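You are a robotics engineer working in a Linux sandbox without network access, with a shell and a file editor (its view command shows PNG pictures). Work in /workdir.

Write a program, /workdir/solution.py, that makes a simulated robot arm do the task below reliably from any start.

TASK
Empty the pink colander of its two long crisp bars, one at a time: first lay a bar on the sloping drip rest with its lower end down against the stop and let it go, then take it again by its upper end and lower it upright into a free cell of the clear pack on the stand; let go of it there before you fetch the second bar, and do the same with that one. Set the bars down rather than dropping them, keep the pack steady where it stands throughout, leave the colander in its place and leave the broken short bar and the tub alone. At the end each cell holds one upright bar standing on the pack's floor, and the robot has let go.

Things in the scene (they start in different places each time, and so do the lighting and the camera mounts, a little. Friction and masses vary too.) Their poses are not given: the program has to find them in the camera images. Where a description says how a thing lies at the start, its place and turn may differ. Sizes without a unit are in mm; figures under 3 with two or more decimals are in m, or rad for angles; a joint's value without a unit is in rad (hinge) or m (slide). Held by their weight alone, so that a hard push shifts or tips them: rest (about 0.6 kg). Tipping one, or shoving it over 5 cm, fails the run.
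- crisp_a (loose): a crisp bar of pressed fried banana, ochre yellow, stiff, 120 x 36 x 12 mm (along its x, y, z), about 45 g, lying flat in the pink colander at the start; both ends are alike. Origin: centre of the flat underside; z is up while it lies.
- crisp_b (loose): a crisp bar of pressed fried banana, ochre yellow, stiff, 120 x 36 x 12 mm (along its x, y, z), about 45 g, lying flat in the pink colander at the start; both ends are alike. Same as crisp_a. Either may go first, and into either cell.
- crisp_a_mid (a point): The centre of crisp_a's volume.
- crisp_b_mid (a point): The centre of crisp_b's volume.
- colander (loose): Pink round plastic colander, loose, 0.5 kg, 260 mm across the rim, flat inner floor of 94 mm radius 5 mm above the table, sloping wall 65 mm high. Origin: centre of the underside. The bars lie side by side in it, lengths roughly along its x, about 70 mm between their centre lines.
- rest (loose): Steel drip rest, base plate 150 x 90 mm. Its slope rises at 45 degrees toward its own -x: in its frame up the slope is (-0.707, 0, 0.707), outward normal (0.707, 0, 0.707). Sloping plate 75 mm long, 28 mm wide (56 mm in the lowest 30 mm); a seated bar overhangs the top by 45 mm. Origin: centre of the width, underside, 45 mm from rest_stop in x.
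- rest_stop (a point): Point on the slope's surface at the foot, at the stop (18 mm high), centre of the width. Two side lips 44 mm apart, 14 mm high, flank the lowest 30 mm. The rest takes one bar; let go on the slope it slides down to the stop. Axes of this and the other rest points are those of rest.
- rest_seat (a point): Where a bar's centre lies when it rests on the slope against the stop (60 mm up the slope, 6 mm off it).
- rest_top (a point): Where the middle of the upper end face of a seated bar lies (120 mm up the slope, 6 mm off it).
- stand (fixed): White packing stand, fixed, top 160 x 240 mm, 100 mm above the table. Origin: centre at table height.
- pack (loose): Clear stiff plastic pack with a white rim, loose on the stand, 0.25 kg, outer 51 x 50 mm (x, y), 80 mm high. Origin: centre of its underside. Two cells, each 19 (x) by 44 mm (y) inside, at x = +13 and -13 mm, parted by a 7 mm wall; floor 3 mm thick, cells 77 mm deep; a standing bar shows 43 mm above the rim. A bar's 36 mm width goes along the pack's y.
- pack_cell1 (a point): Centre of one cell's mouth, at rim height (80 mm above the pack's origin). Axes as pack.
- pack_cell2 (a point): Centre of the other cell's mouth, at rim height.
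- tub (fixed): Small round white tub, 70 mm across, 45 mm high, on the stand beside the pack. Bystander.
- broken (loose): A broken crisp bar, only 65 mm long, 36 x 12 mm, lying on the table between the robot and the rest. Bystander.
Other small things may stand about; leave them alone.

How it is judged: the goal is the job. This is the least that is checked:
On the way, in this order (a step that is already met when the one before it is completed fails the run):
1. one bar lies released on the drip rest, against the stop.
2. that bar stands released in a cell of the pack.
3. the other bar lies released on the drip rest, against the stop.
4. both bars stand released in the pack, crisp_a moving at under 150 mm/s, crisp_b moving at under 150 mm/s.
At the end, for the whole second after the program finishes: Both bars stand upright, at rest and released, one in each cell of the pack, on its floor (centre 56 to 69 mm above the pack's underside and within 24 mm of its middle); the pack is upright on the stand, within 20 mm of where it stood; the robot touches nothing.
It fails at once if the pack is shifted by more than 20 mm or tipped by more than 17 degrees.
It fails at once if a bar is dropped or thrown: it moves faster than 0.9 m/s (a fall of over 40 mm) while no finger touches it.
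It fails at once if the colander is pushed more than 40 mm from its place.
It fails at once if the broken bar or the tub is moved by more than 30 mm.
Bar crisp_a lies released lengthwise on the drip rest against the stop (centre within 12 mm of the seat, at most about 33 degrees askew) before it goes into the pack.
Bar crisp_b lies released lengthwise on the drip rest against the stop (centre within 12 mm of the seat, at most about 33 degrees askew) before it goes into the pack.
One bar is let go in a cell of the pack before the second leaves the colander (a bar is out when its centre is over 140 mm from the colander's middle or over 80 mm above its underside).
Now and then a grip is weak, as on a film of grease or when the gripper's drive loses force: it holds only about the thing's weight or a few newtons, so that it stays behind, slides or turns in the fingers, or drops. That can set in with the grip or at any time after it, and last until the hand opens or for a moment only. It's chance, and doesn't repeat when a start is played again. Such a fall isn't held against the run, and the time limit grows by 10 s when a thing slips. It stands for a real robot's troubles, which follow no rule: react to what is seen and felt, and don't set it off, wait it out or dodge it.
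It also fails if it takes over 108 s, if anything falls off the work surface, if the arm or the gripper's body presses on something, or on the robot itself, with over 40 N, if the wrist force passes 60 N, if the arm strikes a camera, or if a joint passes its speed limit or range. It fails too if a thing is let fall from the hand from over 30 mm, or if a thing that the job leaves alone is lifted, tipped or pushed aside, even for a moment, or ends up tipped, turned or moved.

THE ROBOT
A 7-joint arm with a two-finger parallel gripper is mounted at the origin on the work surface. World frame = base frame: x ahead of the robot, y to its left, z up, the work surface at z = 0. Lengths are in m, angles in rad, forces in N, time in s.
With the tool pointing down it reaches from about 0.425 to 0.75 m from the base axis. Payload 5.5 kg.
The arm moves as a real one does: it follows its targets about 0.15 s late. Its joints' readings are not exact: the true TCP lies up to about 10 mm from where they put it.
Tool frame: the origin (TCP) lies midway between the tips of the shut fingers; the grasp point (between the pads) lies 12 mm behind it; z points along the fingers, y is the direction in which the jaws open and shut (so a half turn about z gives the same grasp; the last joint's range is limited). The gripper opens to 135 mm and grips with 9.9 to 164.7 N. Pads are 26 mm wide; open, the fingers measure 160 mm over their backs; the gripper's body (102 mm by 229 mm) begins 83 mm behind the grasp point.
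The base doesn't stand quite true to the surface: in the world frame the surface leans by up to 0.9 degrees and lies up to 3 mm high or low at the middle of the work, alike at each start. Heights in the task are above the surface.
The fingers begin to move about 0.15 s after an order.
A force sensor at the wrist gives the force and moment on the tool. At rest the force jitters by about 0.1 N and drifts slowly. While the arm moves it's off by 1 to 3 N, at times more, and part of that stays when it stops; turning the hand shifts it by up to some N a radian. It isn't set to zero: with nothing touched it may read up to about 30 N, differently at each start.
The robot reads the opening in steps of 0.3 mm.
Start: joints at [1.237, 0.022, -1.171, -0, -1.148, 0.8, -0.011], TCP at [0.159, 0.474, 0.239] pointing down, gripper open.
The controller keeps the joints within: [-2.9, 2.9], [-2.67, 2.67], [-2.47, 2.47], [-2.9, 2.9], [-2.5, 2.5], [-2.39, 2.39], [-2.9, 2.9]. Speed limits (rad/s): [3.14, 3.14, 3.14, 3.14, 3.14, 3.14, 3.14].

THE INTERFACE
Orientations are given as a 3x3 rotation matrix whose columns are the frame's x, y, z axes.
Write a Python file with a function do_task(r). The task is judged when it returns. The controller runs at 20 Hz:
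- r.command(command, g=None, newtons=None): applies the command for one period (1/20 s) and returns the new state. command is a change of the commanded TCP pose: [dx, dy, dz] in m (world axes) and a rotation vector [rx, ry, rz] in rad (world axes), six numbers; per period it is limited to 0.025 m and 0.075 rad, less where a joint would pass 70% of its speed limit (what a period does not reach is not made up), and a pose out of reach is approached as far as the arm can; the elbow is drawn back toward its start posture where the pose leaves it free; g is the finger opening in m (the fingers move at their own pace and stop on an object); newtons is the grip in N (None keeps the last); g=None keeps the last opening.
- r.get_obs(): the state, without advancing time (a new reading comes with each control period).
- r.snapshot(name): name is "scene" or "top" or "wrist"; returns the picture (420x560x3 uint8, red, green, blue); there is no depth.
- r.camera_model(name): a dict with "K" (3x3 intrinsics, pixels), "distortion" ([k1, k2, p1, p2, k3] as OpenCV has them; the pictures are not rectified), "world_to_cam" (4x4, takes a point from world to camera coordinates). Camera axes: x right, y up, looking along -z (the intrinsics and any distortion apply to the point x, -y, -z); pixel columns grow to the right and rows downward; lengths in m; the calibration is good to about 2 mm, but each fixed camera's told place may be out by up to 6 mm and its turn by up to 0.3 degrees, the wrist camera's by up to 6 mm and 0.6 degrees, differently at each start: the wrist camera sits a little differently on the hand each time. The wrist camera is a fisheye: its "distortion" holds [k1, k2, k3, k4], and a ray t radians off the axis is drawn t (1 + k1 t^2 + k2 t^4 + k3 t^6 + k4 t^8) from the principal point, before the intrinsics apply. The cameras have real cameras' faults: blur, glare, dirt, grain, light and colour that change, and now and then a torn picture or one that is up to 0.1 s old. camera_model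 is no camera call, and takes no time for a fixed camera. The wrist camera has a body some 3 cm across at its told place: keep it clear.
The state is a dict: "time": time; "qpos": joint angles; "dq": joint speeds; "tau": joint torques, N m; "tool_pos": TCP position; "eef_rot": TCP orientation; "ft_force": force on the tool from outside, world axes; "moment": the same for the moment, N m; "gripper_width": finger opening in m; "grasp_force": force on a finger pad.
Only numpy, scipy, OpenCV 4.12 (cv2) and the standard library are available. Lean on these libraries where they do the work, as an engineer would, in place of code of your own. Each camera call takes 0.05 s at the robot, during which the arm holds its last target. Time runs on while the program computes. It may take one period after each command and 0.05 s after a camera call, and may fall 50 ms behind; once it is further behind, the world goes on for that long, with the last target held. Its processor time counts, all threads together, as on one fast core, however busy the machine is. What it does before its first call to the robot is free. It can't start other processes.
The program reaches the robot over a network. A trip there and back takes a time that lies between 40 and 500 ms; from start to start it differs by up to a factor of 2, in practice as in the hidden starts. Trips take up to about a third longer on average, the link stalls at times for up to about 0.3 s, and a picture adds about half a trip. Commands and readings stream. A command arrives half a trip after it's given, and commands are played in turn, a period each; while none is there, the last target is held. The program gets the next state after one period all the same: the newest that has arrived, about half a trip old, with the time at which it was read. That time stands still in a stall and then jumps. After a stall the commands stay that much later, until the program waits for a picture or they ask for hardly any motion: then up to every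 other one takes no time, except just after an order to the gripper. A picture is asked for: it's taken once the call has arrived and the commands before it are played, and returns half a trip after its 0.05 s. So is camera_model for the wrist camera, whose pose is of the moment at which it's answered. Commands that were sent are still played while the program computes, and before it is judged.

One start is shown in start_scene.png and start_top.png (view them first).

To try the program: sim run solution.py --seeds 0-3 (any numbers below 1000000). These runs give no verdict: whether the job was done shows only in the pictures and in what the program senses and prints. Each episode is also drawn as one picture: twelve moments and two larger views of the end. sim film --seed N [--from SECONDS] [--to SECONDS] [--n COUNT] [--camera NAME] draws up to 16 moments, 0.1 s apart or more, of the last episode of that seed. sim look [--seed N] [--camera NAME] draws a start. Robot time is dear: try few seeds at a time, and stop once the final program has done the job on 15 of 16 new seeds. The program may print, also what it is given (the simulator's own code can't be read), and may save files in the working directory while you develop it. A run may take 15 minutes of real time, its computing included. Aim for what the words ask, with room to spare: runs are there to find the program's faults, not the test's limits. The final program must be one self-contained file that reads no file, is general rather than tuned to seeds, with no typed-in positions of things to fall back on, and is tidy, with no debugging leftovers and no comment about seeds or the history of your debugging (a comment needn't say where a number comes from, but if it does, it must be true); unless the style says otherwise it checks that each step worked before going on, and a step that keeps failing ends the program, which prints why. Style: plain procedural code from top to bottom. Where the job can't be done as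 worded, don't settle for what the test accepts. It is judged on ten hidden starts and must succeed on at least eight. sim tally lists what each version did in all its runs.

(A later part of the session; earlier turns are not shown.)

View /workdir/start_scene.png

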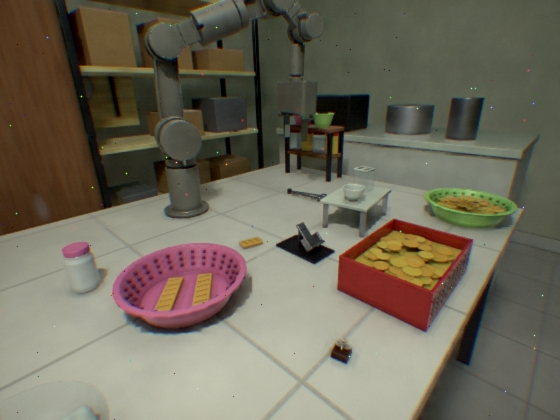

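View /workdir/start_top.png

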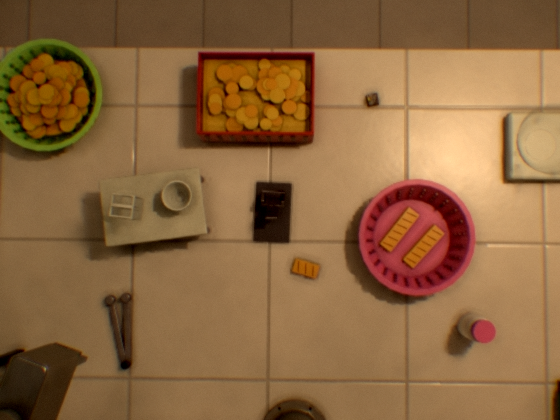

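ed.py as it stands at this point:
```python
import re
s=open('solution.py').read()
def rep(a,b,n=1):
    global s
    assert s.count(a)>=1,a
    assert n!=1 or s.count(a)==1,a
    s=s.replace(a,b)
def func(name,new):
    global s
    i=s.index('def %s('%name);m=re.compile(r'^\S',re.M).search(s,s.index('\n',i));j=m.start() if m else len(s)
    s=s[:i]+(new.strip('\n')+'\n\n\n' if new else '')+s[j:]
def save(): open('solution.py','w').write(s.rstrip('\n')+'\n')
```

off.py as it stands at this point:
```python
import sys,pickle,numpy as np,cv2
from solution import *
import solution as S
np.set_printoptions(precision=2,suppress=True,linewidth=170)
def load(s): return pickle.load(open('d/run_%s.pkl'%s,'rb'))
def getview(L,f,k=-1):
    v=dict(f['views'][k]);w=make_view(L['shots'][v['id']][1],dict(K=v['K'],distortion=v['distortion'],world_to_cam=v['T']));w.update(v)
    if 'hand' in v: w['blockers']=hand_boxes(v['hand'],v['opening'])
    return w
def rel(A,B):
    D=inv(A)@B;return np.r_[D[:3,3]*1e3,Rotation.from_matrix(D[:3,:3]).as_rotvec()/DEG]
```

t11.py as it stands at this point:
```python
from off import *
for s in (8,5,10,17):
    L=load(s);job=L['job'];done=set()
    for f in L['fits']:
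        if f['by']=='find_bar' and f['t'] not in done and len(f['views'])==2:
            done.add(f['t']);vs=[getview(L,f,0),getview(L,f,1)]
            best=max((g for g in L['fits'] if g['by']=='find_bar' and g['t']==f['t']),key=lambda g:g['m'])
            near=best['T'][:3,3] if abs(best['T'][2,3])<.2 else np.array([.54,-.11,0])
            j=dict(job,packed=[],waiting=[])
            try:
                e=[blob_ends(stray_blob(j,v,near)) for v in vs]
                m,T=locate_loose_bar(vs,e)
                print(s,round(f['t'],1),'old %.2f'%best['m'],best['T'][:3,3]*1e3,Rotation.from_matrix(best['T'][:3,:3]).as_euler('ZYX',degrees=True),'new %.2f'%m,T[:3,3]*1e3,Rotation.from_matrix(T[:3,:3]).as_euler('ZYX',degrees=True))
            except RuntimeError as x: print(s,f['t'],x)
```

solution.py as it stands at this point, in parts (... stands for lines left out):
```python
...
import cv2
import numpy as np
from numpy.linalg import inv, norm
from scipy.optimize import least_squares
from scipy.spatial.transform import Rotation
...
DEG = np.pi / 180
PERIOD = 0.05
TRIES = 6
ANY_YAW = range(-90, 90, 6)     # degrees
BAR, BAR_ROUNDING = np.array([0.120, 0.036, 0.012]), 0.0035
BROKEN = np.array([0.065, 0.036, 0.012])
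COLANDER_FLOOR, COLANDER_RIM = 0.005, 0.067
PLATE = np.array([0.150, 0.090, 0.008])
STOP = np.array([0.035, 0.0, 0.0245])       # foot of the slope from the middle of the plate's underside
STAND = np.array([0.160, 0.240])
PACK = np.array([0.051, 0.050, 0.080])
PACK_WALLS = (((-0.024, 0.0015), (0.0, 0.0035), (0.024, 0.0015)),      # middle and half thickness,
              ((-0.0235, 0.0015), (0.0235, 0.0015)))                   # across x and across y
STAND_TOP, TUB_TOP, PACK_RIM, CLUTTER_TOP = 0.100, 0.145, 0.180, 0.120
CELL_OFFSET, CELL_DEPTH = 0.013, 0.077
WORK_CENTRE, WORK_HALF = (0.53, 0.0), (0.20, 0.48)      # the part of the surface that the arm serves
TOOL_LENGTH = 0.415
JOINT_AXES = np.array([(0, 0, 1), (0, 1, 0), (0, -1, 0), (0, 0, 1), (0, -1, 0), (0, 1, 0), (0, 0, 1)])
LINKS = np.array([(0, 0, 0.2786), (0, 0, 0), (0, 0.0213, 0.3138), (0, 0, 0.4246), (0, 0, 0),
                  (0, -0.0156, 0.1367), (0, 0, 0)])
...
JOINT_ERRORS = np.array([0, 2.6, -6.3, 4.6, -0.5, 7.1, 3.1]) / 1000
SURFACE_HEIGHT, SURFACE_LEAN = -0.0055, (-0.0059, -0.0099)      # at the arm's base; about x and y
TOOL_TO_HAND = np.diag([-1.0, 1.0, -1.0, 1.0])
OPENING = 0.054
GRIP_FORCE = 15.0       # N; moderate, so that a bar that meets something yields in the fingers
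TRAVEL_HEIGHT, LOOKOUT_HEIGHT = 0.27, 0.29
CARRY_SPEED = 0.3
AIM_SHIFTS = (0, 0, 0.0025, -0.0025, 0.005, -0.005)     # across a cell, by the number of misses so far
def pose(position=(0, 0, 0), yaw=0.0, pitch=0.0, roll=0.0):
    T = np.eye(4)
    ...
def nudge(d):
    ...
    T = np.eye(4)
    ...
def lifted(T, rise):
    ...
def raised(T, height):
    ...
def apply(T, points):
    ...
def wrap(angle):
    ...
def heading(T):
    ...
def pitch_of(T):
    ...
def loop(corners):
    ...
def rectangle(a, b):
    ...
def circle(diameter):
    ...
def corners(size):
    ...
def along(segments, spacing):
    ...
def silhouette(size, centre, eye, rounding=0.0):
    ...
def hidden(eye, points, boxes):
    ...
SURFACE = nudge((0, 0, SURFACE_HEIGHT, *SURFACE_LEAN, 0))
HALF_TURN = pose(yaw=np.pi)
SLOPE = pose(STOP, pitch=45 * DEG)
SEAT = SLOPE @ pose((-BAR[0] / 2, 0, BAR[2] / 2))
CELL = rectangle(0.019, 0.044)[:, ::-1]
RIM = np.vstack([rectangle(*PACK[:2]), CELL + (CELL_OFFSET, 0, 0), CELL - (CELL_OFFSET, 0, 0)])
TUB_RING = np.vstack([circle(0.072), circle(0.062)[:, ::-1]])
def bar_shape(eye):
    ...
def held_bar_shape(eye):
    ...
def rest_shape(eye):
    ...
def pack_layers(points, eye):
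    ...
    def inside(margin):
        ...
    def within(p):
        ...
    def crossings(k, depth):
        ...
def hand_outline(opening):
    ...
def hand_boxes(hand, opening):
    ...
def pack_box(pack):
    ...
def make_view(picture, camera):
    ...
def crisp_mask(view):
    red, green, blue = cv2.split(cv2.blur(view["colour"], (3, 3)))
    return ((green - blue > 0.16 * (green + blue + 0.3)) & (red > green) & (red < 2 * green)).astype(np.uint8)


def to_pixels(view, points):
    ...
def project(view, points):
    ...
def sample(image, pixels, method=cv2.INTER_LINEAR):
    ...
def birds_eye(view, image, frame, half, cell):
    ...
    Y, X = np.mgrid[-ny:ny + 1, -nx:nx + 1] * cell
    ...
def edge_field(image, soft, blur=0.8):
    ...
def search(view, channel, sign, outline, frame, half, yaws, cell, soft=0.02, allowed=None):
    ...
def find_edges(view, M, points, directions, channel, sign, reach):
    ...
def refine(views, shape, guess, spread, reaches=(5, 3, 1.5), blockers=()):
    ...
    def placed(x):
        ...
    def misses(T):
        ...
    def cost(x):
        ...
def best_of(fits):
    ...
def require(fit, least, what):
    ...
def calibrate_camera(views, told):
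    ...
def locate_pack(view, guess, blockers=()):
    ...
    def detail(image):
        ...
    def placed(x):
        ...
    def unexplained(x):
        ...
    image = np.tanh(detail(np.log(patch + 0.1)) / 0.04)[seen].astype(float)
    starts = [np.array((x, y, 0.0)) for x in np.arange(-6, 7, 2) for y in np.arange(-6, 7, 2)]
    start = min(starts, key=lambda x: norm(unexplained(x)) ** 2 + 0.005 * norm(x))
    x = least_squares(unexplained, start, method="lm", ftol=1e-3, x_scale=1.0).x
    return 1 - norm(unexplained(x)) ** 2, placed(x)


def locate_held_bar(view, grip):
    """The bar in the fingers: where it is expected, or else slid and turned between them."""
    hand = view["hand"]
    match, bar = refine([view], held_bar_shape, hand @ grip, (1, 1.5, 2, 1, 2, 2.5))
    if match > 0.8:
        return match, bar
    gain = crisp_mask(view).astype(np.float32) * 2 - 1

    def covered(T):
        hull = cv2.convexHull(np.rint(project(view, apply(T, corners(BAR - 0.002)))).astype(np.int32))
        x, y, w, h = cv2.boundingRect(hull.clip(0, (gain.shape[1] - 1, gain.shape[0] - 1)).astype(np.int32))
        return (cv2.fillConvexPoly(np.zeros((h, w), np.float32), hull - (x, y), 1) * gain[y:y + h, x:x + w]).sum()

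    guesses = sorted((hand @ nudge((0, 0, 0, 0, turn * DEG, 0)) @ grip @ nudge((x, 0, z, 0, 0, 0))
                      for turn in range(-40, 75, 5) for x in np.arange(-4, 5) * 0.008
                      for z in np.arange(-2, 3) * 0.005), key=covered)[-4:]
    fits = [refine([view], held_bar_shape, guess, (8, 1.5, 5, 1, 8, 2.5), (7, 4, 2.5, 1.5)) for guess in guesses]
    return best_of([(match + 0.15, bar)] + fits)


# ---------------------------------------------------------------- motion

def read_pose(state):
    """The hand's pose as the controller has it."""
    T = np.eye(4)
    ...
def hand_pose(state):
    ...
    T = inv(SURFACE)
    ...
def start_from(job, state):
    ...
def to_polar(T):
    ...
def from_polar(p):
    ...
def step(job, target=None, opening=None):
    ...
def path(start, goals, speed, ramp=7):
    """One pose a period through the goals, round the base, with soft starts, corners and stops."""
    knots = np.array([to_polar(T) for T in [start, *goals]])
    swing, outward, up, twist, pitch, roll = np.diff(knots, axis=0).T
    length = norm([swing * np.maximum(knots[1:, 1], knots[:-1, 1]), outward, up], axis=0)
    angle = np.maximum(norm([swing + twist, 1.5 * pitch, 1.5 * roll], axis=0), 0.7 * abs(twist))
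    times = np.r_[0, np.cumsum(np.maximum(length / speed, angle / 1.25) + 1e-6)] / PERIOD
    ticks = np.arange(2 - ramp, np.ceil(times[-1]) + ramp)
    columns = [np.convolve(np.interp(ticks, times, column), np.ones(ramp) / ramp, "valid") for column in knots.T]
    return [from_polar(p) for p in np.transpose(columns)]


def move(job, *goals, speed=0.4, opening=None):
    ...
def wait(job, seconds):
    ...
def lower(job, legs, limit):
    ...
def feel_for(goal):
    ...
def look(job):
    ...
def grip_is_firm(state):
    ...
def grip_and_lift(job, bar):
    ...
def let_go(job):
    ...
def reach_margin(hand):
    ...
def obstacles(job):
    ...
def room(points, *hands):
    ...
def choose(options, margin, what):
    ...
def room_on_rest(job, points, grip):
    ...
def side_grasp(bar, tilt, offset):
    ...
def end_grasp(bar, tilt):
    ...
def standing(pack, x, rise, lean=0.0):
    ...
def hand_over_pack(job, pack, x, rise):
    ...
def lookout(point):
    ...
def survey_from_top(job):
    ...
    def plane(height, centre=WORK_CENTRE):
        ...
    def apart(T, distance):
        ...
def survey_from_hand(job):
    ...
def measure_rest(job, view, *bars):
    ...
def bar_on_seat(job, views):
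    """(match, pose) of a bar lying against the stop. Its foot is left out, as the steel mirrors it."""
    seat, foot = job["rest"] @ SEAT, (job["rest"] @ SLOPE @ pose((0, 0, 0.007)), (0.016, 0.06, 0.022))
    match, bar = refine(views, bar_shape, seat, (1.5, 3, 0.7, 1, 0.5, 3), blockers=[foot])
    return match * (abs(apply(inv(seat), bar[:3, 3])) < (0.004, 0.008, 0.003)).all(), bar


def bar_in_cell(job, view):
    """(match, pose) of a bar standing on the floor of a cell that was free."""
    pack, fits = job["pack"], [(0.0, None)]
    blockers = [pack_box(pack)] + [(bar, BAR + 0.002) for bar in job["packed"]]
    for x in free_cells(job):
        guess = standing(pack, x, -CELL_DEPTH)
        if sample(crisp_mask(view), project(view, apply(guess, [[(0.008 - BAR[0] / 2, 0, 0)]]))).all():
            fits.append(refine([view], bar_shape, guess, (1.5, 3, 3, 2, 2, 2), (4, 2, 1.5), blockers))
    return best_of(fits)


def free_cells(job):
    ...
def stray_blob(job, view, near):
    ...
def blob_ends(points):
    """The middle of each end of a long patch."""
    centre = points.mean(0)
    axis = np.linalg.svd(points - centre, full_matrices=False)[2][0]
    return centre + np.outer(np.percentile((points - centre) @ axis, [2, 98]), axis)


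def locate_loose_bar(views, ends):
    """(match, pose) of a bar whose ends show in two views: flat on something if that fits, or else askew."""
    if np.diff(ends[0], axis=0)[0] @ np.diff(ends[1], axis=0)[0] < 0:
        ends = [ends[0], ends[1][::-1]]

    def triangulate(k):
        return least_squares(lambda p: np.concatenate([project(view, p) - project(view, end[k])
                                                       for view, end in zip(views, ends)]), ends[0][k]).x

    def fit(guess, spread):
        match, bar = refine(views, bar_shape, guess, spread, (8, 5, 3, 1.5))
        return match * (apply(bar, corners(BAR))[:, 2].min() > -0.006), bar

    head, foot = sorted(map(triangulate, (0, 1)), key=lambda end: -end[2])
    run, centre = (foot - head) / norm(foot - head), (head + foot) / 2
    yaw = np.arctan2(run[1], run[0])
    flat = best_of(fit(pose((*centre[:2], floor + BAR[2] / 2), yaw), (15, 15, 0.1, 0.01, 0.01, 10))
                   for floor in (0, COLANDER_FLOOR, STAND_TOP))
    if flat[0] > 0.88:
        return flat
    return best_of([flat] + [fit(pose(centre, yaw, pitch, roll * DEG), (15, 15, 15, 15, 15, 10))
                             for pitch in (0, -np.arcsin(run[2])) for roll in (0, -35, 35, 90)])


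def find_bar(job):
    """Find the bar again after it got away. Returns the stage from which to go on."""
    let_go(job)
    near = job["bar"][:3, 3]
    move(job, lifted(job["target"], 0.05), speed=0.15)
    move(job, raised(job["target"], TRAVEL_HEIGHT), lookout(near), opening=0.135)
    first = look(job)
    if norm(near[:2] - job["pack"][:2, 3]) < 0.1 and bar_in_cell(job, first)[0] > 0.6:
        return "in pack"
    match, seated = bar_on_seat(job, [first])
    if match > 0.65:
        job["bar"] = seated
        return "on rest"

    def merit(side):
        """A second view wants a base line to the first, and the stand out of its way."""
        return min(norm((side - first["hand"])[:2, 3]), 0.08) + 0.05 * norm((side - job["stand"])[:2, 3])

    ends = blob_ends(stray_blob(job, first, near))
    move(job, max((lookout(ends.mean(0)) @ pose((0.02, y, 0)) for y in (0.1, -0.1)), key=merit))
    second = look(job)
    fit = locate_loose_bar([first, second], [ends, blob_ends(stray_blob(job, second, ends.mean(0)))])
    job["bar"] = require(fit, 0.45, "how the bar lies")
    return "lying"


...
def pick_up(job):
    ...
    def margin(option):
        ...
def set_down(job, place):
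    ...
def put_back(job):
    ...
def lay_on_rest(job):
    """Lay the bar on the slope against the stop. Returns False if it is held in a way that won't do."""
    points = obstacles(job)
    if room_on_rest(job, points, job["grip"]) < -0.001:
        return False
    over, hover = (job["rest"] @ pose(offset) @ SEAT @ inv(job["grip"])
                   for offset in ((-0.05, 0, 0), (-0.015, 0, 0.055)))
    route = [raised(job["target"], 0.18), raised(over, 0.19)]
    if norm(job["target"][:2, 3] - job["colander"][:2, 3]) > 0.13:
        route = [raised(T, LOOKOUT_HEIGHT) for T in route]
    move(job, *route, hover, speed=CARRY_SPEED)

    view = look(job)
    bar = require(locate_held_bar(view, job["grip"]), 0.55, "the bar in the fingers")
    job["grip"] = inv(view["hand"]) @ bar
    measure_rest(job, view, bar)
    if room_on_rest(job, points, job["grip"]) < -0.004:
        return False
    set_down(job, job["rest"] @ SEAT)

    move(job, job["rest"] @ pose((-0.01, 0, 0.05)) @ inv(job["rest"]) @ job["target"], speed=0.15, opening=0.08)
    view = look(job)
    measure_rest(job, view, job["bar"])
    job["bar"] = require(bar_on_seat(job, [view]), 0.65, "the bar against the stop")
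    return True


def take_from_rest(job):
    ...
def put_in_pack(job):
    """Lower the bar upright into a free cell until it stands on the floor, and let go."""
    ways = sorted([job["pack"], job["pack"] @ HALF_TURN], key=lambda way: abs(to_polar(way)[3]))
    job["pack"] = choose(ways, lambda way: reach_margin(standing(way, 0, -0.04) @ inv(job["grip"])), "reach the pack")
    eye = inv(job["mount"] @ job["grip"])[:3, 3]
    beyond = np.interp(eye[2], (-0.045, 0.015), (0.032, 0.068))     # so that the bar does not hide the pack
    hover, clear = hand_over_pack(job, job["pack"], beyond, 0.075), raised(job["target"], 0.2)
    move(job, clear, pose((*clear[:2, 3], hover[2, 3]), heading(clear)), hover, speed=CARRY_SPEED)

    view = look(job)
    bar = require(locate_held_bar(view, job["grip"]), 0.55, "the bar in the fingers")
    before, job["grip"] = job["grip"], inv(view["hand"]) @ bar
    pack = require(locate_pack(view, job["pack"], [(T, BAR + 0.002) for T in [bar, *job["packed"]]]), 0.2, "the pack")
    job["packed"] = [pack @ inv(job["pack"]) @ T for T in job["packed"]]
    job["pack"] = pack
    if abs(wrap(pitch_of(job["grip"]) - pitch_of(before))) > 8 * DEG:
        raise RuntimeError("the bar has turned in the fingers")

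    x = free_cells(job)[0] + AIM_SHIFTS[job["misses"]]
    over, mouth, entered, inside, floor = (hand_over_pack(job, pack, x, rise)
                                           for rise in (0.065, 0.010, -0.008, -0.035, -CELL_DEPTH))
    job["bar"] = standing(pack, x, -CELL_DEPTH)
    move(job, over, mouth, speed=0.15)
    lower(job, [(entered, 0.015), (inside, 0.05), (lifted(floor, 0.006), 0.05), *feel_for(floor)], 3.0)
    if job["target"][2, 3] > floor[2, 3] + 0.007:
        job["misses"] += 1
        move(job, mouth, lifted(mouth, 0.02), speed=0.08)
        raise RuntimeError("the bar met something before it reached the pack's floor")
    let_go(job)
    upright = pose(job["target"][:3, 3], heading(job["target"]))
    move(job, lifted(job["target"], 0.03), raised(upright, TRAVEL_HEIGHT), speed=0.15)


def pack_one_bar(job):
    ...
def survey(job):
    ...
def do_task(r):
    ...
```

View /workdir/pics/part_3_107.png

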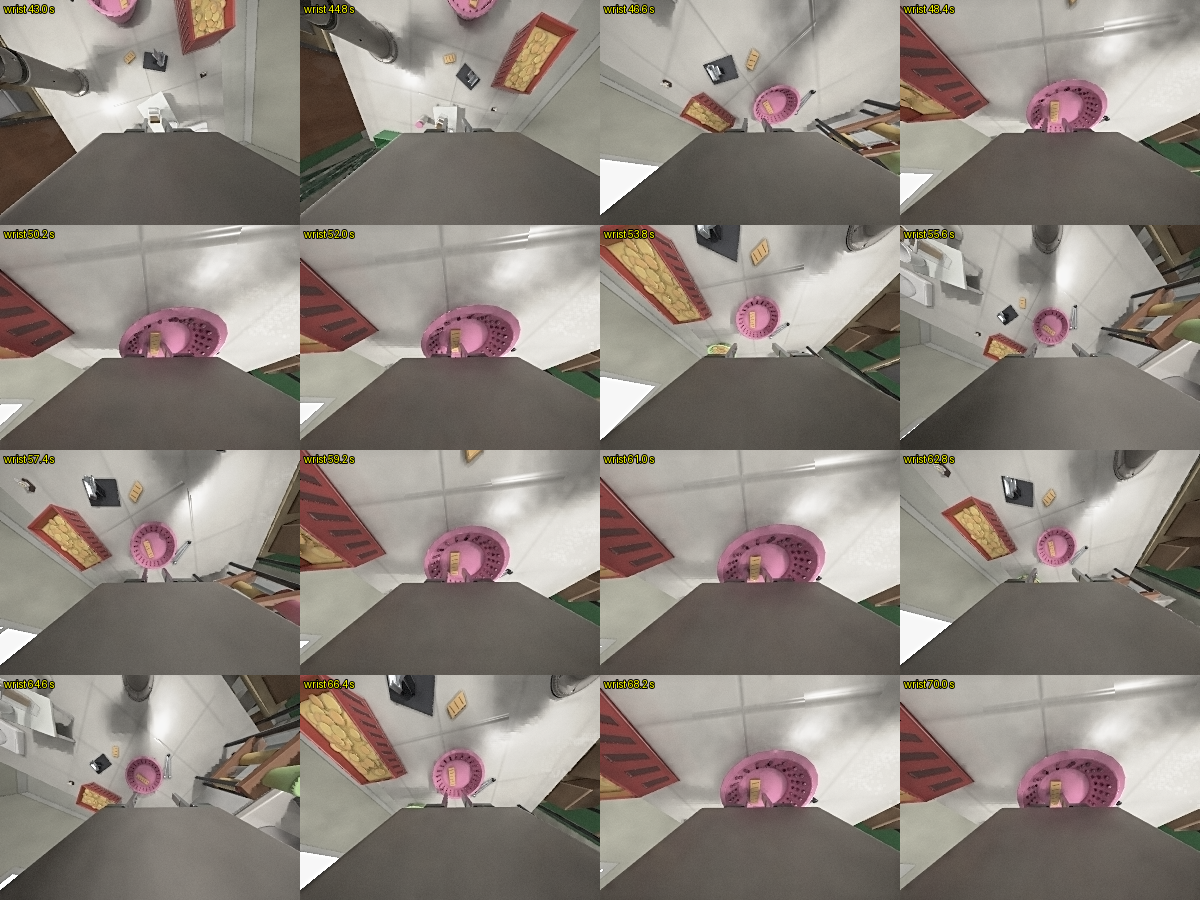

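```bash
cd /workdir && cat > e.py <<'X'
from ed import *
rep('def locate_loose_bar(views, ends):','def locate_loose_bar(job, views, ends):')
rep('locate_loose_bar([first, second],','locate_loose_bar(job, [first, second],')
rep('''    flat = best_of(fit(''','''    in_colander = norm(centre[:2] - job["colander"][:2, 3]) < 0.11
    flat = best_of(fit(''')
rep('for floor in (0, COLANDER_FLOOR, STAND_TOP))','for floor in (COLANDER_FLOOR if in_colander else 0, STAND_TOP))')
rep('0.7 * abs(twist)','0.85 * abs(twist)')
save()
X
python3 e.py; cat > t16.py <<'X'
from off import *
import time
for s in (7,12,19,10,26,100,104,103):
    L=load(s);T=[f['t'] for f in L['fits'] if f['by']=='pack']
    for kind in (True,False):
        f=[f for f in L['fits'] if f['by']=='locate_held_bar' and (f['t'] in T)==kind and f['spread'][0]==1][1]
        v=getview(L,f);true=inv(v['hand'])@f['T'];out='%d %s '%(s,'pack' if kind else 'rest')
        for turn,slide in ((3,0),(-6,0),(-12,4),(-25,0),(-42,8),(12,0),(0,-4),(0,-10),(0,-20),(0,8)):
            P=pose((0,0,.012));prior=P@nudge((0,0,0,0,turn*DEG,0))@inv(P)@true@pose((slide/1e3,0,0))
            m,B=locate_held_bar(v,prior);e=(apply(inv(f['T'])@B,(.06,0,0))-(.06,0,0))*1e3
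            out+=' | %.2f %+3.0f %+3.0f'%(m,e[0],e[2])
        print(out)
X
python3 t16.py
```

```text
7 pack  | 0.87  -0  -0 | 0.80 +13 +55 | 0.92  -1 +51 | 0.69 -11 +47 | 0.92  +5 +54 | 0.92  -5 +50 | 0.84  -4  -1 | 0.69 -10  -2 | 0.86  -8 +48 | 0.93  +8  +2
7 rest  | 0.96  -0  +0 | 0.97  +2  -1 | 0.98  +2  -1 | 0.97  +1  -0 | 0.98  +2  -1 | 0.98  +2  -1 | 0.97  +1  -1 | 0.97  +2  -1 | 0.97  +1  -1 | 0.98  +2  -1
12 pack  | 0.96  -0  -0 | 0.90  +8 +37 | 0.90 +13 +42 | 0.89  -7 +39 | 0.75  +5 +40 | 0.94  +0 +42 | 0.95  -4  -1 | 0.87 -10  -1 | 0.95  -3 +40 | 0.99  +8  +1
12 rest  | 0.94  -0  -0 | 0.96  +2  -1 | 0.96  +1  -1 | 0.96  +2  -1 | 0.96  +3  -2 | 0.96  +2  -1 | 0.96  +2  -1 | 0.96  +1  -1 | 0.96  +2  -1 | 0.96  +1  -1
19 pack  | 0.92  +0  -0 | 1.00  +6  +1 | 1.00  +5  +1 | 0.98  +8  +2 | 1.00  +5  +1 | 1.00  +6  +1 | 0.99  +5  +1 | 1.00  +5  +1 | 0.99  +5  +1 | 0.99  +8  +2
19 rest  | 0.96  -0  -0 | 0.97  +2  -1 | 0.97  +2  -1 | 0.97  +1  -1 | 0.97  +2  -1 | 0.97  +2  -1 | 0.97  +2  -1 | 0.97  +2  -1 | 0.97  +2  -1 | 0.97  +2  -1
10 pack  | 1.00  +0  -0 | 1.00  +4  +1 | 1.00  +4  +1 | 1.00  +3  +0 | 1.00  +4  +1 | 0.80  -3 -26 | 1.00  -4  -1 | 0.83 -10  -2 | 1.00  +4  +1 | 0.98  +8  +1
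10 rest  | 1.00  -0  -0 | 1.00  +1  -1 | 1.00  +2  -1 | 1.00  +1  -1 | 1.00  +1  -1 | 1.00  +1  -1 | 0.83  -3  +2 | 1.00  +2  -1 | 1.00  +1  -1 | 1.00  +2  -1
26 pack  | 0.98  +0  -0 | 0.94  -2 +47 | 0.85 +13 +52 | 0.88  +2 +56 | 0.78  -7 +44 | 0.84  -3 +46 | 0.98  -4  -1 | 0.88  +5 +58 | 0.88  -2 +55 | 0.96  +8  +2
26 rest  | 0.94  -0  +0 | 0.77  +1  +6 | 0.64  +5 +13 | 0.38  -1 +27 | 0.51 +37 -45 | 0.47  +8 -56 | 0.75  -4  +2 | 0.50 -10  -0 | 0.46  -5 -45 | 0.53  +8  -1
100 pack  | 0.99  +0  -0 | 1.00  +4  +1 | 1.00  +7  +2 | 1.00  +4  +1 | 1.00  +6  +1 | 1.00  +4  +1 | 0.91  -4  -1 | 1.00  +7  +2 | 1.00  +5  +1 | 1.00  +8  +2
100 rest  | 0.97  -0  +0 | 0.76  +1  +6 | 0.85  +5 +14 | 0.67 +27 -18 | 0.71 +38 -25 | 0.65 +21 -14 | 0.78  -4  +2 | 0.67 -15 -56 | 0.63 +13  -9 | 0.82  +8  -5
104 pack  | 1.00  -0  +0 | 1.00  -3  -0 | 0.75 +33 -24 | 0.99  +7  -0 | 0.97  -1  -0 | 0.93  +5  -0 | 0.94  -4  -0 | 0.97 -10  -0 | 0.87 -20  -0 | 1.00  +8  -0
104 rest  | 1.00  -0  +0 | 1.00  +2  -1 | 1.00  +3  -1 | 1.00  +1  -0 | 1.00  +2  -1 | 1.00  +1  -1 | 1.00  +1  -1 | 1.00  +2  -1 | 1.00  +1  -1 | 1.00  +2  -1
103 pack  | 0.90  -0  -0 | 0.94  -0 +13 | 0.97 +12  +0 | 0.93  +2  +0 | 0.94  +8  +0 | 0.94  +4  +0 | 0.93  -4  -0 | 0.82 -10  -0 | 0.94  +6 +14 | 0.94  +8  +0
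103 rest  | 0.94  -0  -0 | 0.90  +1  +7 | 0.99  +3  -2 | 0.99  +3  -2 | 0.99  +4  -2 | 0.98  +2  -1 | 0.89  -3  +2 | 0.99  +3  -2 | 0.99  +3  -2 | 0.99  +4  -2
```

```bash
cd /workdir && cat > t17.py <<'X'
from off import *
rows=[[],[],[]]
for s,kind in ((7,1),(12,1),(26,1),(13,1),(11,1),(10,1),(104,1),(103,1),(26,0),(100,0),(7,0),(11,0)):
    L=load(s);T=[f['t'] for f in L['fits'] if f['by']=='pack']
    f=[f for f in L['fits'] if f['by']=='locate_held_bar' and (f['t'] in T)==kind and f['spread'][0]==1][1]
    v=getview(L,f);c=project(v,f['T'][:3,3]);k=1.3 if kind else .9
    M=np.array([[k,0,80-k*c[0]],[0,k,100-k*c[1]]]);W=lambda a:cv2.warpAffine(a,M,(160,200))
    r,g,b=cv2.split(cv2.blur(v['colour'],(3,3)))
    soft=np.clip((np.minimum(g-b,2*(r-g)+.02)/(g+b+.3)-.045)/.03,-1,1)
    rows[0].append(W(np.clip(v['colour'][...,::-1]*170,0,255).astype(np.uint8)))
    rows[1].append(W(np.dstack([crisp_mask(v)*255]*3)));rows[2].append(W(np.dstack([(soft*127+128).astype(np.uint8)]*3)))
cv2.imwrite('d/m.png',np.vstack([np.hstack(r) for r in rows]))
X
python3 t17.py
```

View /workdir/d/m.png

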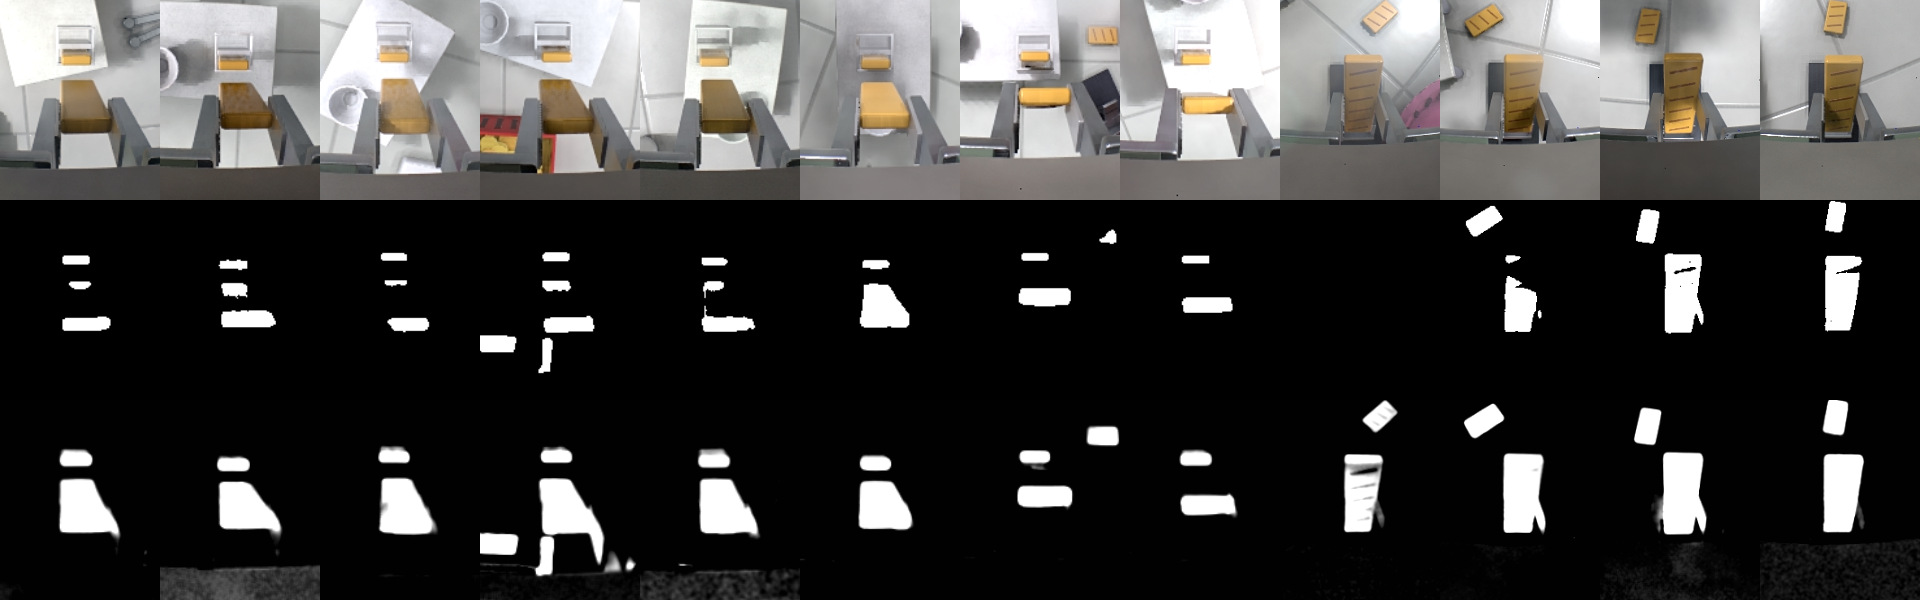

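```bash
cd /workdir && cat > t18.py <<'X'
from off import *
ims=[]
for s in (7,12,26,13,11,10,104,103,100,19,9,1,5,8,3,17):
    L=load(s);im=L['shots'][4][1];v=make_view(im,dict(K=0,distortion=0,world_to_cam=0))
    r,g,b=cv2.split(cv2.blur(v['colour'],(3,3)));y=(g-b)/(g+b+.3);ok=(r>g)&(r<2*g)
    a=np.clip(v['colour'][...,::-1]*130,0,255).astype(np.uint8)
    a[ok&(y>.045)]=(0,0,255);a[ok&(y>.07)]=(0,255,0);a[ok&(y>.16)]=(255,0,0);cv2.putText(a,str(s),(60,45),0,.8,(0,255,255),2);ims.append(a[10:270,45:520])
cv2.imwrite('d/m.png',np.vstack([np.hstack(ims[i:i+4]) for i in range(0,len(ims),4)]))
X
python3 t18.py
```

View /workdir/d/m.png

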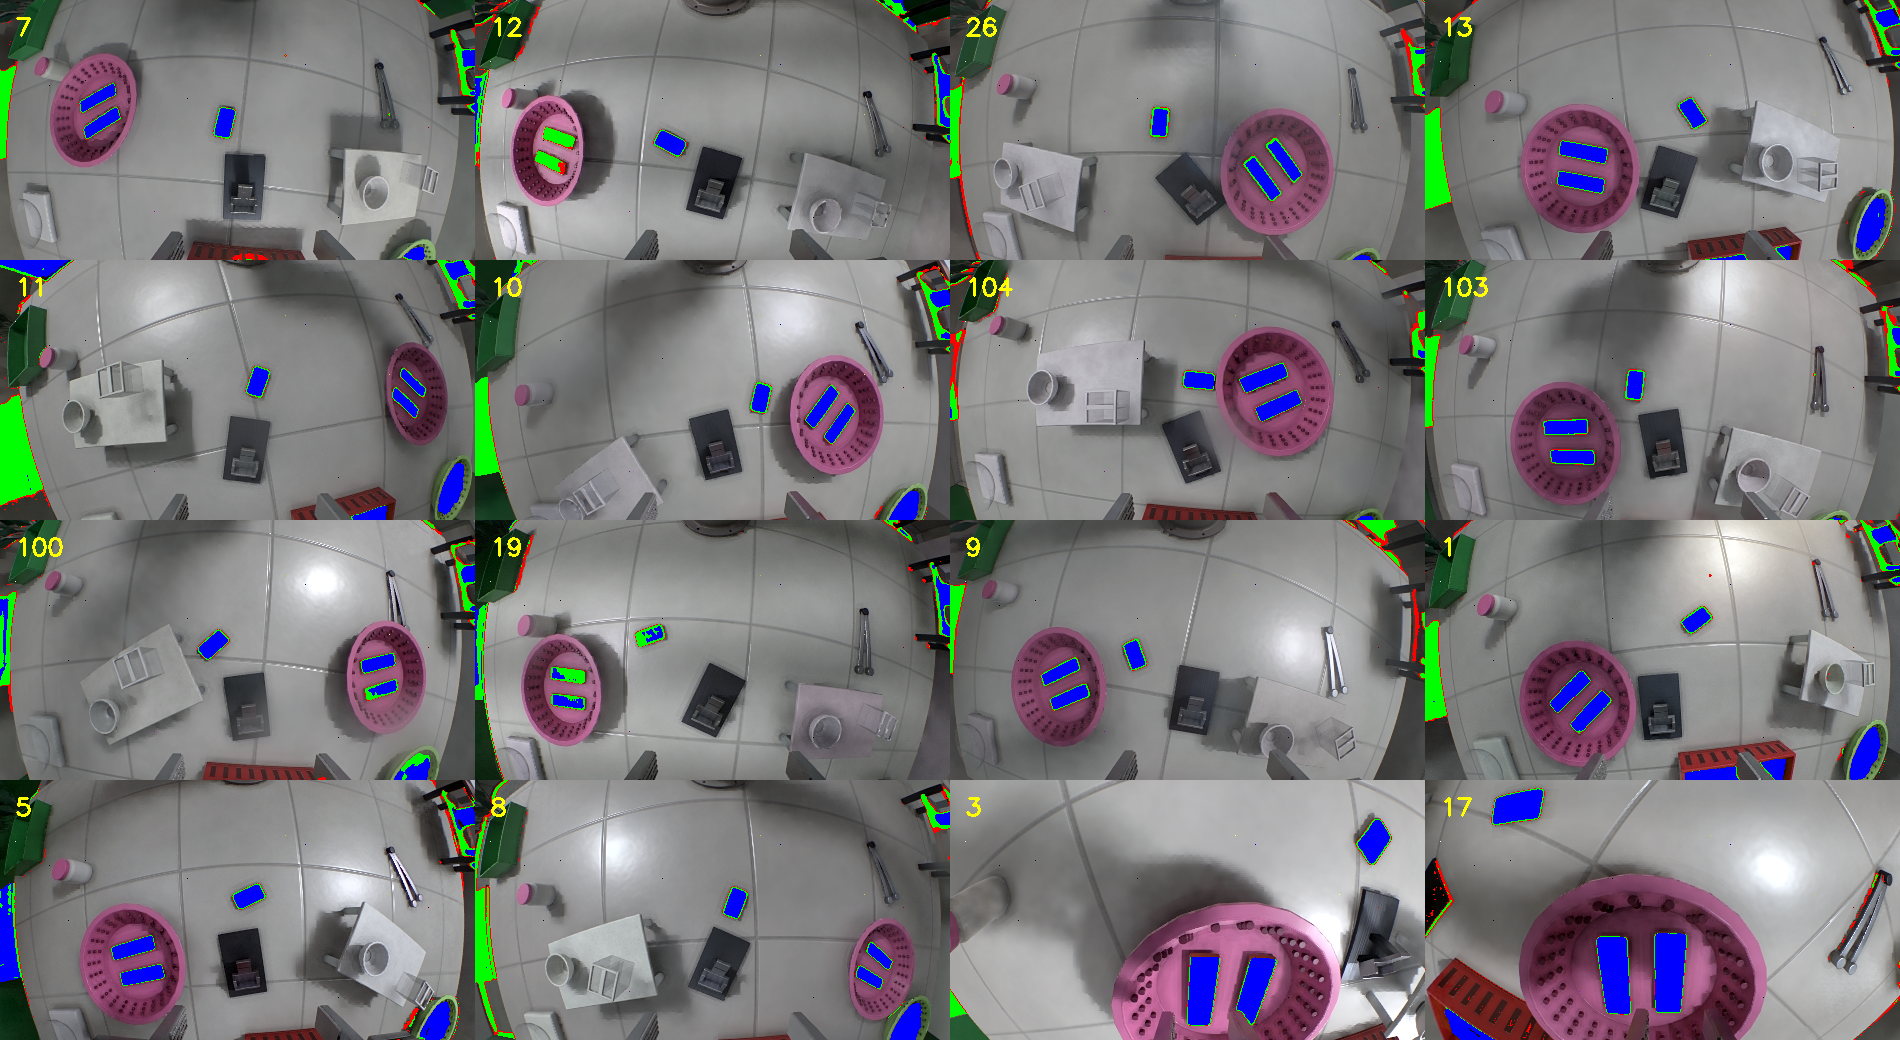

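```bash
cd /workdir && cat > e.py <<'X'
from ed import *
rep('green - blue > 0.16 * (green + blue + 0.3)','green - blue > 0.055 * (green + blue + 0.3)')
func('locate_held_bar','''def locate_held_bar(view, grip):
    """(match, pose) of the bar in the fingers: where it is expected, or else slid and turned between them."""
    hand = view["hand"]
    gain = crisp_mask(view).astype(np.float32) * 2 - 1

    def covered(T):
        hull = cv2.convexHull(np.rint(project(view, apply(T, corners(BAR - 0.002)))).astype(np.int32))
        x, y, w, h = cv2.boundingRect(hull.clip(0, (gain.shape[1] - 1, gain.shape[0] - 1)).astype(np.int32))
        return (cv2.fillConvexPoly(np.zeros((h, w), np.float32), hull - (x, y), 1) * gain[y:y + h, x:x + w]).sum()

    guesses = sorted((hand @ nudge((0, 0, 0, 0, turn * DEG, 0)) @ grip @ nudge((x, 0, z, 0, 0, 0))
                      for turn in range(-40, 75, 5) for x in np.arange(-4, 5) * 0.008
                      for z in np.arange(-2, 3) * 0.005), key=covered)[-4:]
    most = max(covered(guesses[-1]), 1)
    expected = refine([view], held_bar_shape, hand @ grip, (1, 1.5, 2, 1, 2, 2.5))
    if expected[0] > 0.8 and covered(expected[1]) > 0.85 * most:
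        return expected
    fits = [refine([view], held_bar_shape, guess, (8, 1.5, 5, 1, 8, 2.5), (7, 4, 2.5, 1.5)) for guess in guesses]
    return max([expected, *fits], key=lambda fit: fit[0] + covered(fit[1]) / most + 0.15 * (fit is expected))
''')
rep('''    if job["target"][2, 3] > floor[2, 3] + 0.007:
        job["misses"] += 1
        move(job, mouth, lifted(mouth, 0.02), speed=0.08)
        raise RuntimeError("the bar met something before it reached the pack's floor")
''','''    if job["target"][2, 3] > inside[2, 3]:
        job["misses"] += 1
        move(job, mouth, lifted(mouth, 0.02), speed=0.08)
        raise RuntimeError("the bar met something on its way into the cell")
    if job["target"][2, 3] > floor[2, 3] + 0.004:       # the bar has slid in the fingers: feel for the floor anew
        wait(job, 0.5)
        lower(job, [(lifted(floor, -0.010), 0.004)], 3.0)
''')
save()
X
python3 e.py; time python3 t16.py; cat > t19.py <<'X'
from off import *
import time
for s in (7,12,13,19,10,26,100,104,103,1,9,11,5):
    L=load(s);out=str(s)
    for f in L['fits']:
        if f['by']=='locate_held_bar' and f['spread'][0]==1:
            v=getview(L,f);t=time.process_time();m,B=locate_held_bar(v,inv(v['hand'])@f['guess']);t=time.process_time()-t
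            e=(apply(inv(f['T'])@B,(.06,0,0))-(.06,0,0))*1e3
            out+=' | %.2f %+3.0f %+3.0f %.2fs'%(m,e[0],e[2],t)
    print(out)
X
python3 t19.py
```

```text
7 pack  | 0.87  -0  -0 | 0.94  +7  +1 | 0.94  +6  +1 | 0.94  +5  +1 | 0.94  +6  +1 | 0.94  +7  +1 | 0.84  -4  -1 | 0.94  +3  +1 | 0.94  +9  +2 | 0.93  +8  +2
7 rest  | 0.96  -0  +0 | 0.97  +1  -1 | 0.97  +1  -0 | 0.97  +0  -0 | 0.97  +1  -0 | 0.97  +0  -0 | 0.97  +1  -0 | 0.97  +1  -0 | 0.97  +1  -0 | 0.97  +1  -0
12 pack  | 0.96  -0  -0 | 1.00  +2  +0 | 1.00  +4  +1 | 1.00  +6  +1 | 1.00  +4  +1 | 1.00  +2  +0 | 0.95  -4  -1 | 0.87 -10  -1 | 1.00  +7  +1 | 0.99  +8  +1
12 rest  | 0.94  -0  -0 | 0.96  +2  -1 | 0.96  +1  -1 | 0.95  +1  -1 | 0.96  +2  -1 | 0.96  +2  -1 | 0.96  +1  -1 | 0.96  +1  -1 | 0.96  +1  -1 | 0.96  +2  -1
19 pack  | 0.92  +0  -0 | 0.95  +2  +0 | 1.00  +5  +1 | 0.95  +2  +0 | 0.96  +3  +1 | 1.00  +6  +1 | 0.99  +5  +1 | 1.00  +5  +1 | 0.99  +5  +1 | 0.99  +8  +2
19 rest  | 0.96  -0  -0 | 0.97  +1  -1 | 0.96  +1  -0 | 0.97  +1  -1 | 0.97  +1  -1 | 0.97  +2  -1 | 0.97  +2  -1 | 0.96  +1  -1 | 0.97  +2  -1 | 0.97  +1  -1
10 pack  | 1.00  +0  -0 | 1.00  +1  +0 | 1.00  +2  +0 | 1.00  +2  +0 | 1.00  +2  +0 | 0.80  -3 -26 | 1.00  -4  -1 | 0.83 -10  -2 | 1.00  +2  +0 | 0.98  +8  +1
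10 rest  | 1.00  -0  -0 | 1.00  +0  -0 | 1.00  +1  -0 | 1.00  +1  -0 | 1.00  +1  -0 | 1.00  +1  -0 | 0.83  -3  +2 | 1.00  +0  -0 | 1.00  +0  -0 | 1.00  +0  -0
26 pack  | 0.98  +0  -0 | 1.00  -0  -0 | 1.00  -1  -0 | 0.98  +1  +0 | 1.00  -1  -0 | 1.00  -0  +0 | 0.98  -4  -1 | 0.97  +2  +1 | 0.97  +4  +1 | 0.96  +8  +2
26 rest  | 0.94  -0  +0 | 0.96  +2  -1 | 0.95  +3  -2 | 0.95  +3  -2 | 0.98  +1  -1 | 0.97  +4  -2 | 0.96  +3  -2 | 0.96  +3  -2 | 0.96  +3  -2 | 0.96  +3  -2
100 pack  | 0.99  +0  -0 | 1.00  +4  +1 | 1.00  +3  +1 | 1.00  +3  +1 | 1.00  +3  +1 | 1.00  +4  +1 | 0.91  -4  -1 | 1.00  +2  +0 | 1.00  +3  +1 | 1.00  +8  +2
100 rest  | 0.97  -0  +0 | 0.97  -1  +0 | 0.97  -0  +0 | 0.97  -0  +0 | 0.97  -1  +0 | 0.97  -0  +0 | 0.99  +1  -0 | 0.97  -0  +0 | 0.99  +1  -0 | 0.97  -1  +0
104 pack  | 1.00  -0  +0 | 0.97  -2  -0 | 1.00 +12  -0 | 0.95  -6  -0 | 0.97  -3  -0 | 0.73  -3 -20 | 0.94  -4  -0 | 0.97 -10  -0 | 0.87 -20  -0 | 1.00  +8  -0
104 rest  | 1.00  -0  +0 | 1.00  +0  -0 | 1.00  +0  -0 | 1.00  +1  -0 | 1.00  +0  -0 | 1.00  +1  -0 | 1.00  +1  -0 | 1.00  +0  -0 | 1.00  +1  -0 | 1.00  -0  +0
103 pack  | 0.90  -0  -0 | 0.94  -0 +13 | 1.00  -8 +12 | 0.92  -5  -0 | 0.97  -2 +13 | 1.00  -7 +12 | 0.93  -4  -0 | 0.82 -10  -0 | 1.00  -9 +12 | 0.94  +8  +0
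103 rest  | 0.94  -0  -0 | 0.90  +1  +7 | 0.96  +1  -1 | 0.99  +3  -2 | 0.98  +2  -1 | 0.96  +2  -1 | 0.89  -3  +2 | 0.96  +2  -1 | 0.99  +3  -2 | 0.96  +2  -1
7 | 0.98  +0  -0 0.09s | 0.80  -0  +0 0.09s | 0.96  +0  -0 0.09s | 0.87  +0  -0 0.09s
12 | 0.94  +0  -0 0.09s | 0.99  +0  +0 0.09s | 0.94  -0  +0 0.09s | 0.91  -0  -0 0.09s
13 | 0.96  +0  -0 0.09s | 0.95  +0  +0 0.09s | 0.95  -0  +0 0.09s | 0.90  -0  +0 0.09s
19 | 0.95  -0  +0 0.09s | 1.00  -0  -0 0.09s | 0.96  -0  +0 0.09s | 0.93  -0  -0 0.09s
10 | 0.00 -12 -86 0.16s | 1.00  +0  -0 0.09s | 1.00  -0  -0 0.09s | 1.00  -0  -0 0.09s | 1.00  +0  +0 0.09s | 0.92  +0  -0 0.09s | 1.00  -0  -0 0.09s
26 | 0.98  -0  +0 0.09s | 0.96  +0  +0 0.09s | 0.94  -0  +0 0.09s | 0.97  -0  -0 0.09s
100 | 0.99  -0  +0 0.09s | 0.98  -0  -0 0.09s | 0.97  -0  +0 0.09s | 0.99  +0  -0 0.09s
104 | 0.97  -0  +0 0.09s | 0.90  -0  +0 0.18s | 1.00  +0  +0 0.09s | 0.83  +0  +0 0.09s
103 | 0.92  +0  -0 0.09s | 1.00  -0  +0 0.09s | 0.95  +0  -0 0.09s | 0.90  +0  -0 0.09s
1 | 0.96  -0  +0 0.09s | 0.94  -0  -0 0.09s | 0.99  -0  +0 0.09s | 0.86  +0  +0 0.09s
9 | 0.94  +0  -0 0.09s | 0.91  -0  +0 0.18s | 0.96  -0  +0 0.09s | 0.94  -0  +0 0.09s
11 | 1.00  -0  +0 0.09s | 0.91  -0  +0 0.09s | 1.00  +0  -0 0.09s | 0.89  +0  -0 0.09s
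5 | 0.88  -0  -0 0.09s | 0.97  +0  -0 0.09s | 0.93  -0  +0 0.09s | 0.93  +0  +0 0.09s

real	0m24.494s
user	0m24.959s
sys	0m0.114s
```

```bash
cd /workdir && cat > e.py <<'X'
from ed import *
rep('''    if expected[0] > 0.8 and covered(expected[1]) > 0.85 * most:
        return expected
''','')
rep('0.15 * (fit is expected)','0.18 * (fit is expected)')
save()
X
python3 e.py; python3 t16.py | grep -E "^(10|104|103|7) "; python3 t19.py; awk 'length>120{print FILENAME": "FNR": "length}' solution.py; cat > t20.py <<'X'
from off import *
for s in (7,12,13,19,10,26,100,104,103,1,9,11,5):
    L=load(s);job=dict(L['job']);out=str(s);P=job['packed'];seen=set()
    for f in L['fits']:
        if f['by']=='bar_in_cell' and f['t'] not in seen:
            v=getview(L,f);job['packed']=P[:len(seen)];seen.add(f['t']);m,B=bar_in_cell(job,v)
            out+=' | %.2f x%+.0f'%(m,apply(inv(job['pack']),B[:3,3])[0]*1e3)
            if len(seen)==1: job['packed']=P[:1];out+=' (empty cell %.2f)'%bar_in_cell(job,v)[0]
    print(out)
X
python3 t20.py; sed -i 's/locate_loose_bar(vs/locate_loose_bar(j,vs/; s/for s in (8,5,10,17)/for s in (8,10,17,26)/' t11.py; python3 t11.py
```

```text
7 pack  | 0.87  -0  -0 | 0.94  +7  +1 | 0.94  +6  +1 | 0.94  +5  +1 | 0.94  +6  +1 | 0.94  +7  +1 | 0.84  -4  -1 | 0.94  +3  +1 | 0.94  +9  +2 | 0.93  +8  +2
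7 rest  | 0.96  -0  +0 | 0.97  +1  -1 | 0.97  +1  -0 | 0.97  +0  -0 | 0.97  +1  -0 | 0.97  +0  -0 | 0.97  +1  -0 | 0.97  +1  -0 | 0.97  +1  -0 | 0.97  +1  -0
10 pack  | 1.00  +0  -0 | 1.00  +1  +0 | 1.00  +2  +0 | 1.00  +2  +0 | 1.00  +2  +0 | 1.00  +2  +0 | 1.00  -4  -1 | 1.00  -1  -0 | 1.00  +2  +0 | 0.98  +8  +1
10 rest  | 1.00  -0  -0 | 1.00  +0  -0 | 1.00  +1  -0 | 1.00  +1  -0 | 1.00  +1  -0 | 1.00  +1  -0 | 0.83  -3  +2 | 1.00  +0  -0 | 1.00  +0  -0 | 1.00  +0  -0
104 pack  | 1.00  -0  +0 | 0.97  -2  -0 | 1.00 +12  -0 | 0.95  -6  -0 | 0.97  -3  -0 | 0.73  -3 -20 | 0.94  -4  -0 | 0.97 -10  -0 | 0.87 -20  -0 | 1.00  +8  -0
104 rest  | 1.00  -0  +0 | 1.00  +0  -0 | 1.00  +0  -0 | 1.00  +1  -0 | 1.00  +0  -0 | 1.00  +1  -0 | 1.00  +1  -0 | 1.00  +0  -0 | 1.00  +1  -0 | 1.00  -0  +0
103 pack  | 1.00 -11 +12 | 0.94  -0 +13 | 1.00  -8 +12 | 0.92  -5  -0 | 0.97  -2 +13 | 1.00  -7 +12 | 0.93  -4  -0 | 1.00  -8 +12 | 1.00  -9 +12 | 0.94  +8  +0
103 rest  | 0.94  -0  -0 | 0.90  +1  +7 | 0.96  +1  -1 | 0.99  +3  -2 | 0.98  +2  -1 | 0.96  +2  -1 | 0.89  -3  +2 | 0.96  +2  -1 | 0.99  +3  -2 | 0.96  +2  -1
7 | 0.98  +0  -0 0.17s | 0.80  -0  +0 0.17s | 0.96  +0  -0 0.17s | 0.87  +0  -0 0.17s
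12 | 0.94  +0  -0 0.17s | 0.99  +0  +0 0.16s | 0.94  -0  +0 0.16s | 0.91  -0  -0 0.16s
13 | 0.96  +0  -0 0.16s | 0.95  +0  +0 0.17s | 0.95  -0  +0 0.17s | 0.90  -0  +0 0.17s
19 | 0.95  -0  +0 0.17s | 1.00  -0  -0 0.17s | 0.96  -0  +0 0.18s | 0.93  -0  -0 0.17s
10 | 0.00 -12 -86 0.15s | 1.00  +0  -0 0.17s | 1.00  -0  -0 0.17s | 1.00  -0  -0 0.17s | 1.00  +0  +0 0.18s | 0.92  +0  -0 0.17s | 1.00  -0  -0 0.16s
26 | 0.98  -0  +0 0.17s | 0.96  +0  +0 0.16s | 0.94  -0  +0 0.18s | 0.97  -0  -0 0.16s
100 | 0.99  -0  +0 0.16s | 0.98  -0  -0 0.17s | 0.97  -0  +0 0.16s | 0.99  +0  -0 0.16s
104 | 0.97  -0  +0 0.16s | 0.90  -0  +0 0.17s | 1.00  +0  +0 0.16s | 1.00  -6  -0 0.18s
103 | 0.92  +0  -0 0.17s | 1.00  -0  +0 0.17s | 0.95  +0  -0 0.17s | 1.00  -6 +12 0.17s
1 | 0.96  -0  +0 0.17s | 0.94  -0  -0 0.17s | 0.99  -0  +0 0.16s | 0.86  +0  +0 0.17s
9 | 0.94  +0  -0 0.16s | 0.91  -0  +0 0.17s | 0.96  -0  +0 0.18s | 0.94  -0  +0 0.16s
11 | 1.00  -0  +0 0.16s | 0.91  -0  +0 0.16s | 1.00  +0  -0 0.16s | 0.89  +0  -0 0.16s
5 | 0.88  -0  -0 0.16s | 0.97  +0  -0 0.16s | 0.93  -0  +0 0.18s | 0.93  +0  +0 0.16s
7 | 0.96 x+13 (empty cell 0.00) | 0.96 x-13
12 | 1.00 x+12 (empty cell 0.00) | 1.00 x-13
13 | 0.96 x+12 (empty cell 0.00) | 1.00 x-14
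19 | 1.00 x+12 (empty cell 0.00) | 1.00 x-14
10 | 1.00 x+13 (empty cell 0.00) | 0.96 x-13
26 | 1.00 x+13 (empty cell 0.00) | 1.00 x-14
100 | 1.00 x+14 (empty cell 0.00) | 1.00 x-12
104 | 1.00 x+14 (empty cell 0.00) | 0.96 x-13
103 | 1.00 x+13 (empty cell 0.00) | 1.00 x-13
1 | 0.93 x+13 (empty cell 0.00) | 1.00 x-14
9 | 1.00 x+12 (empty cell 0.00) | 0.93 x-14
11 | 0.96 x+14 (empty cell 0.00) | 1.00 x-13
5 | 1.00 x+13 (empty cell 0.00) | 1.00 x-13
8 36.0 old 0.99 [ 540.25 -113.28    7.69] [159.15  -1.63 -15.22] new 0.97 [ 540.36 -113.23    6.  ] [159.07  -0.     0.  ]
8 39.7 old 0.00 [ 5.45e+07  3.07e+05 -1.16e+08] [ 0.32 -0.    0.  ] new 0.13 [ 542.08 -106.2     6.  ] [14.23 -0.    0.  ]
8 43.2 old 1.00 [ 540.39 -112.24    9.37] [-20.98   3.09  -9.  ] new 0.99 [ 540.75 -112.13    6.  ] [-20.7   0.    0. ]
8 51.5 old 0.91 [ 540.68 -112.87    5.86] [159.34  -2.25   1.02] new 0.91 [ 540.55 -112.85    6.  ] [-20.87   0.    -0.  ]
8 59.2 old 0.59 [ 527.2  -104.32  -30.65] [136.9   75.15 132.52] new 0.25 [ 576.66 -115.97    6.  ] [-6.5  0.   0. ]
10 20.4 old 1.00 [432.57 221.56  13.18] [138.82  -1.17   7.49] new 1.00 [432.65 222.06  11.  ] [138.53  -0.     0.  ]
10 34.7 old 1.00 [651.12 -20.22   5.57] [179.17  -0.42  -0.  ] new 1.00 [650.95 -20.19   6.  ] [179.18  -0.    -0.  ]
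10 91.6 old 0.83 [ 567.06 -345.22  151.27] [114.83  54.39   1.37] new 0.84 [ 567.08 -345.23  151.16] [114.75  54.42   0.83]
17 29.7 old 0.90 [ 650.09 -131.61   67.48] [-37.93  42.9   -3.59] new 0.48 [ 647.21 -122.09   68.65] [84.08 62.24 36.65]
```

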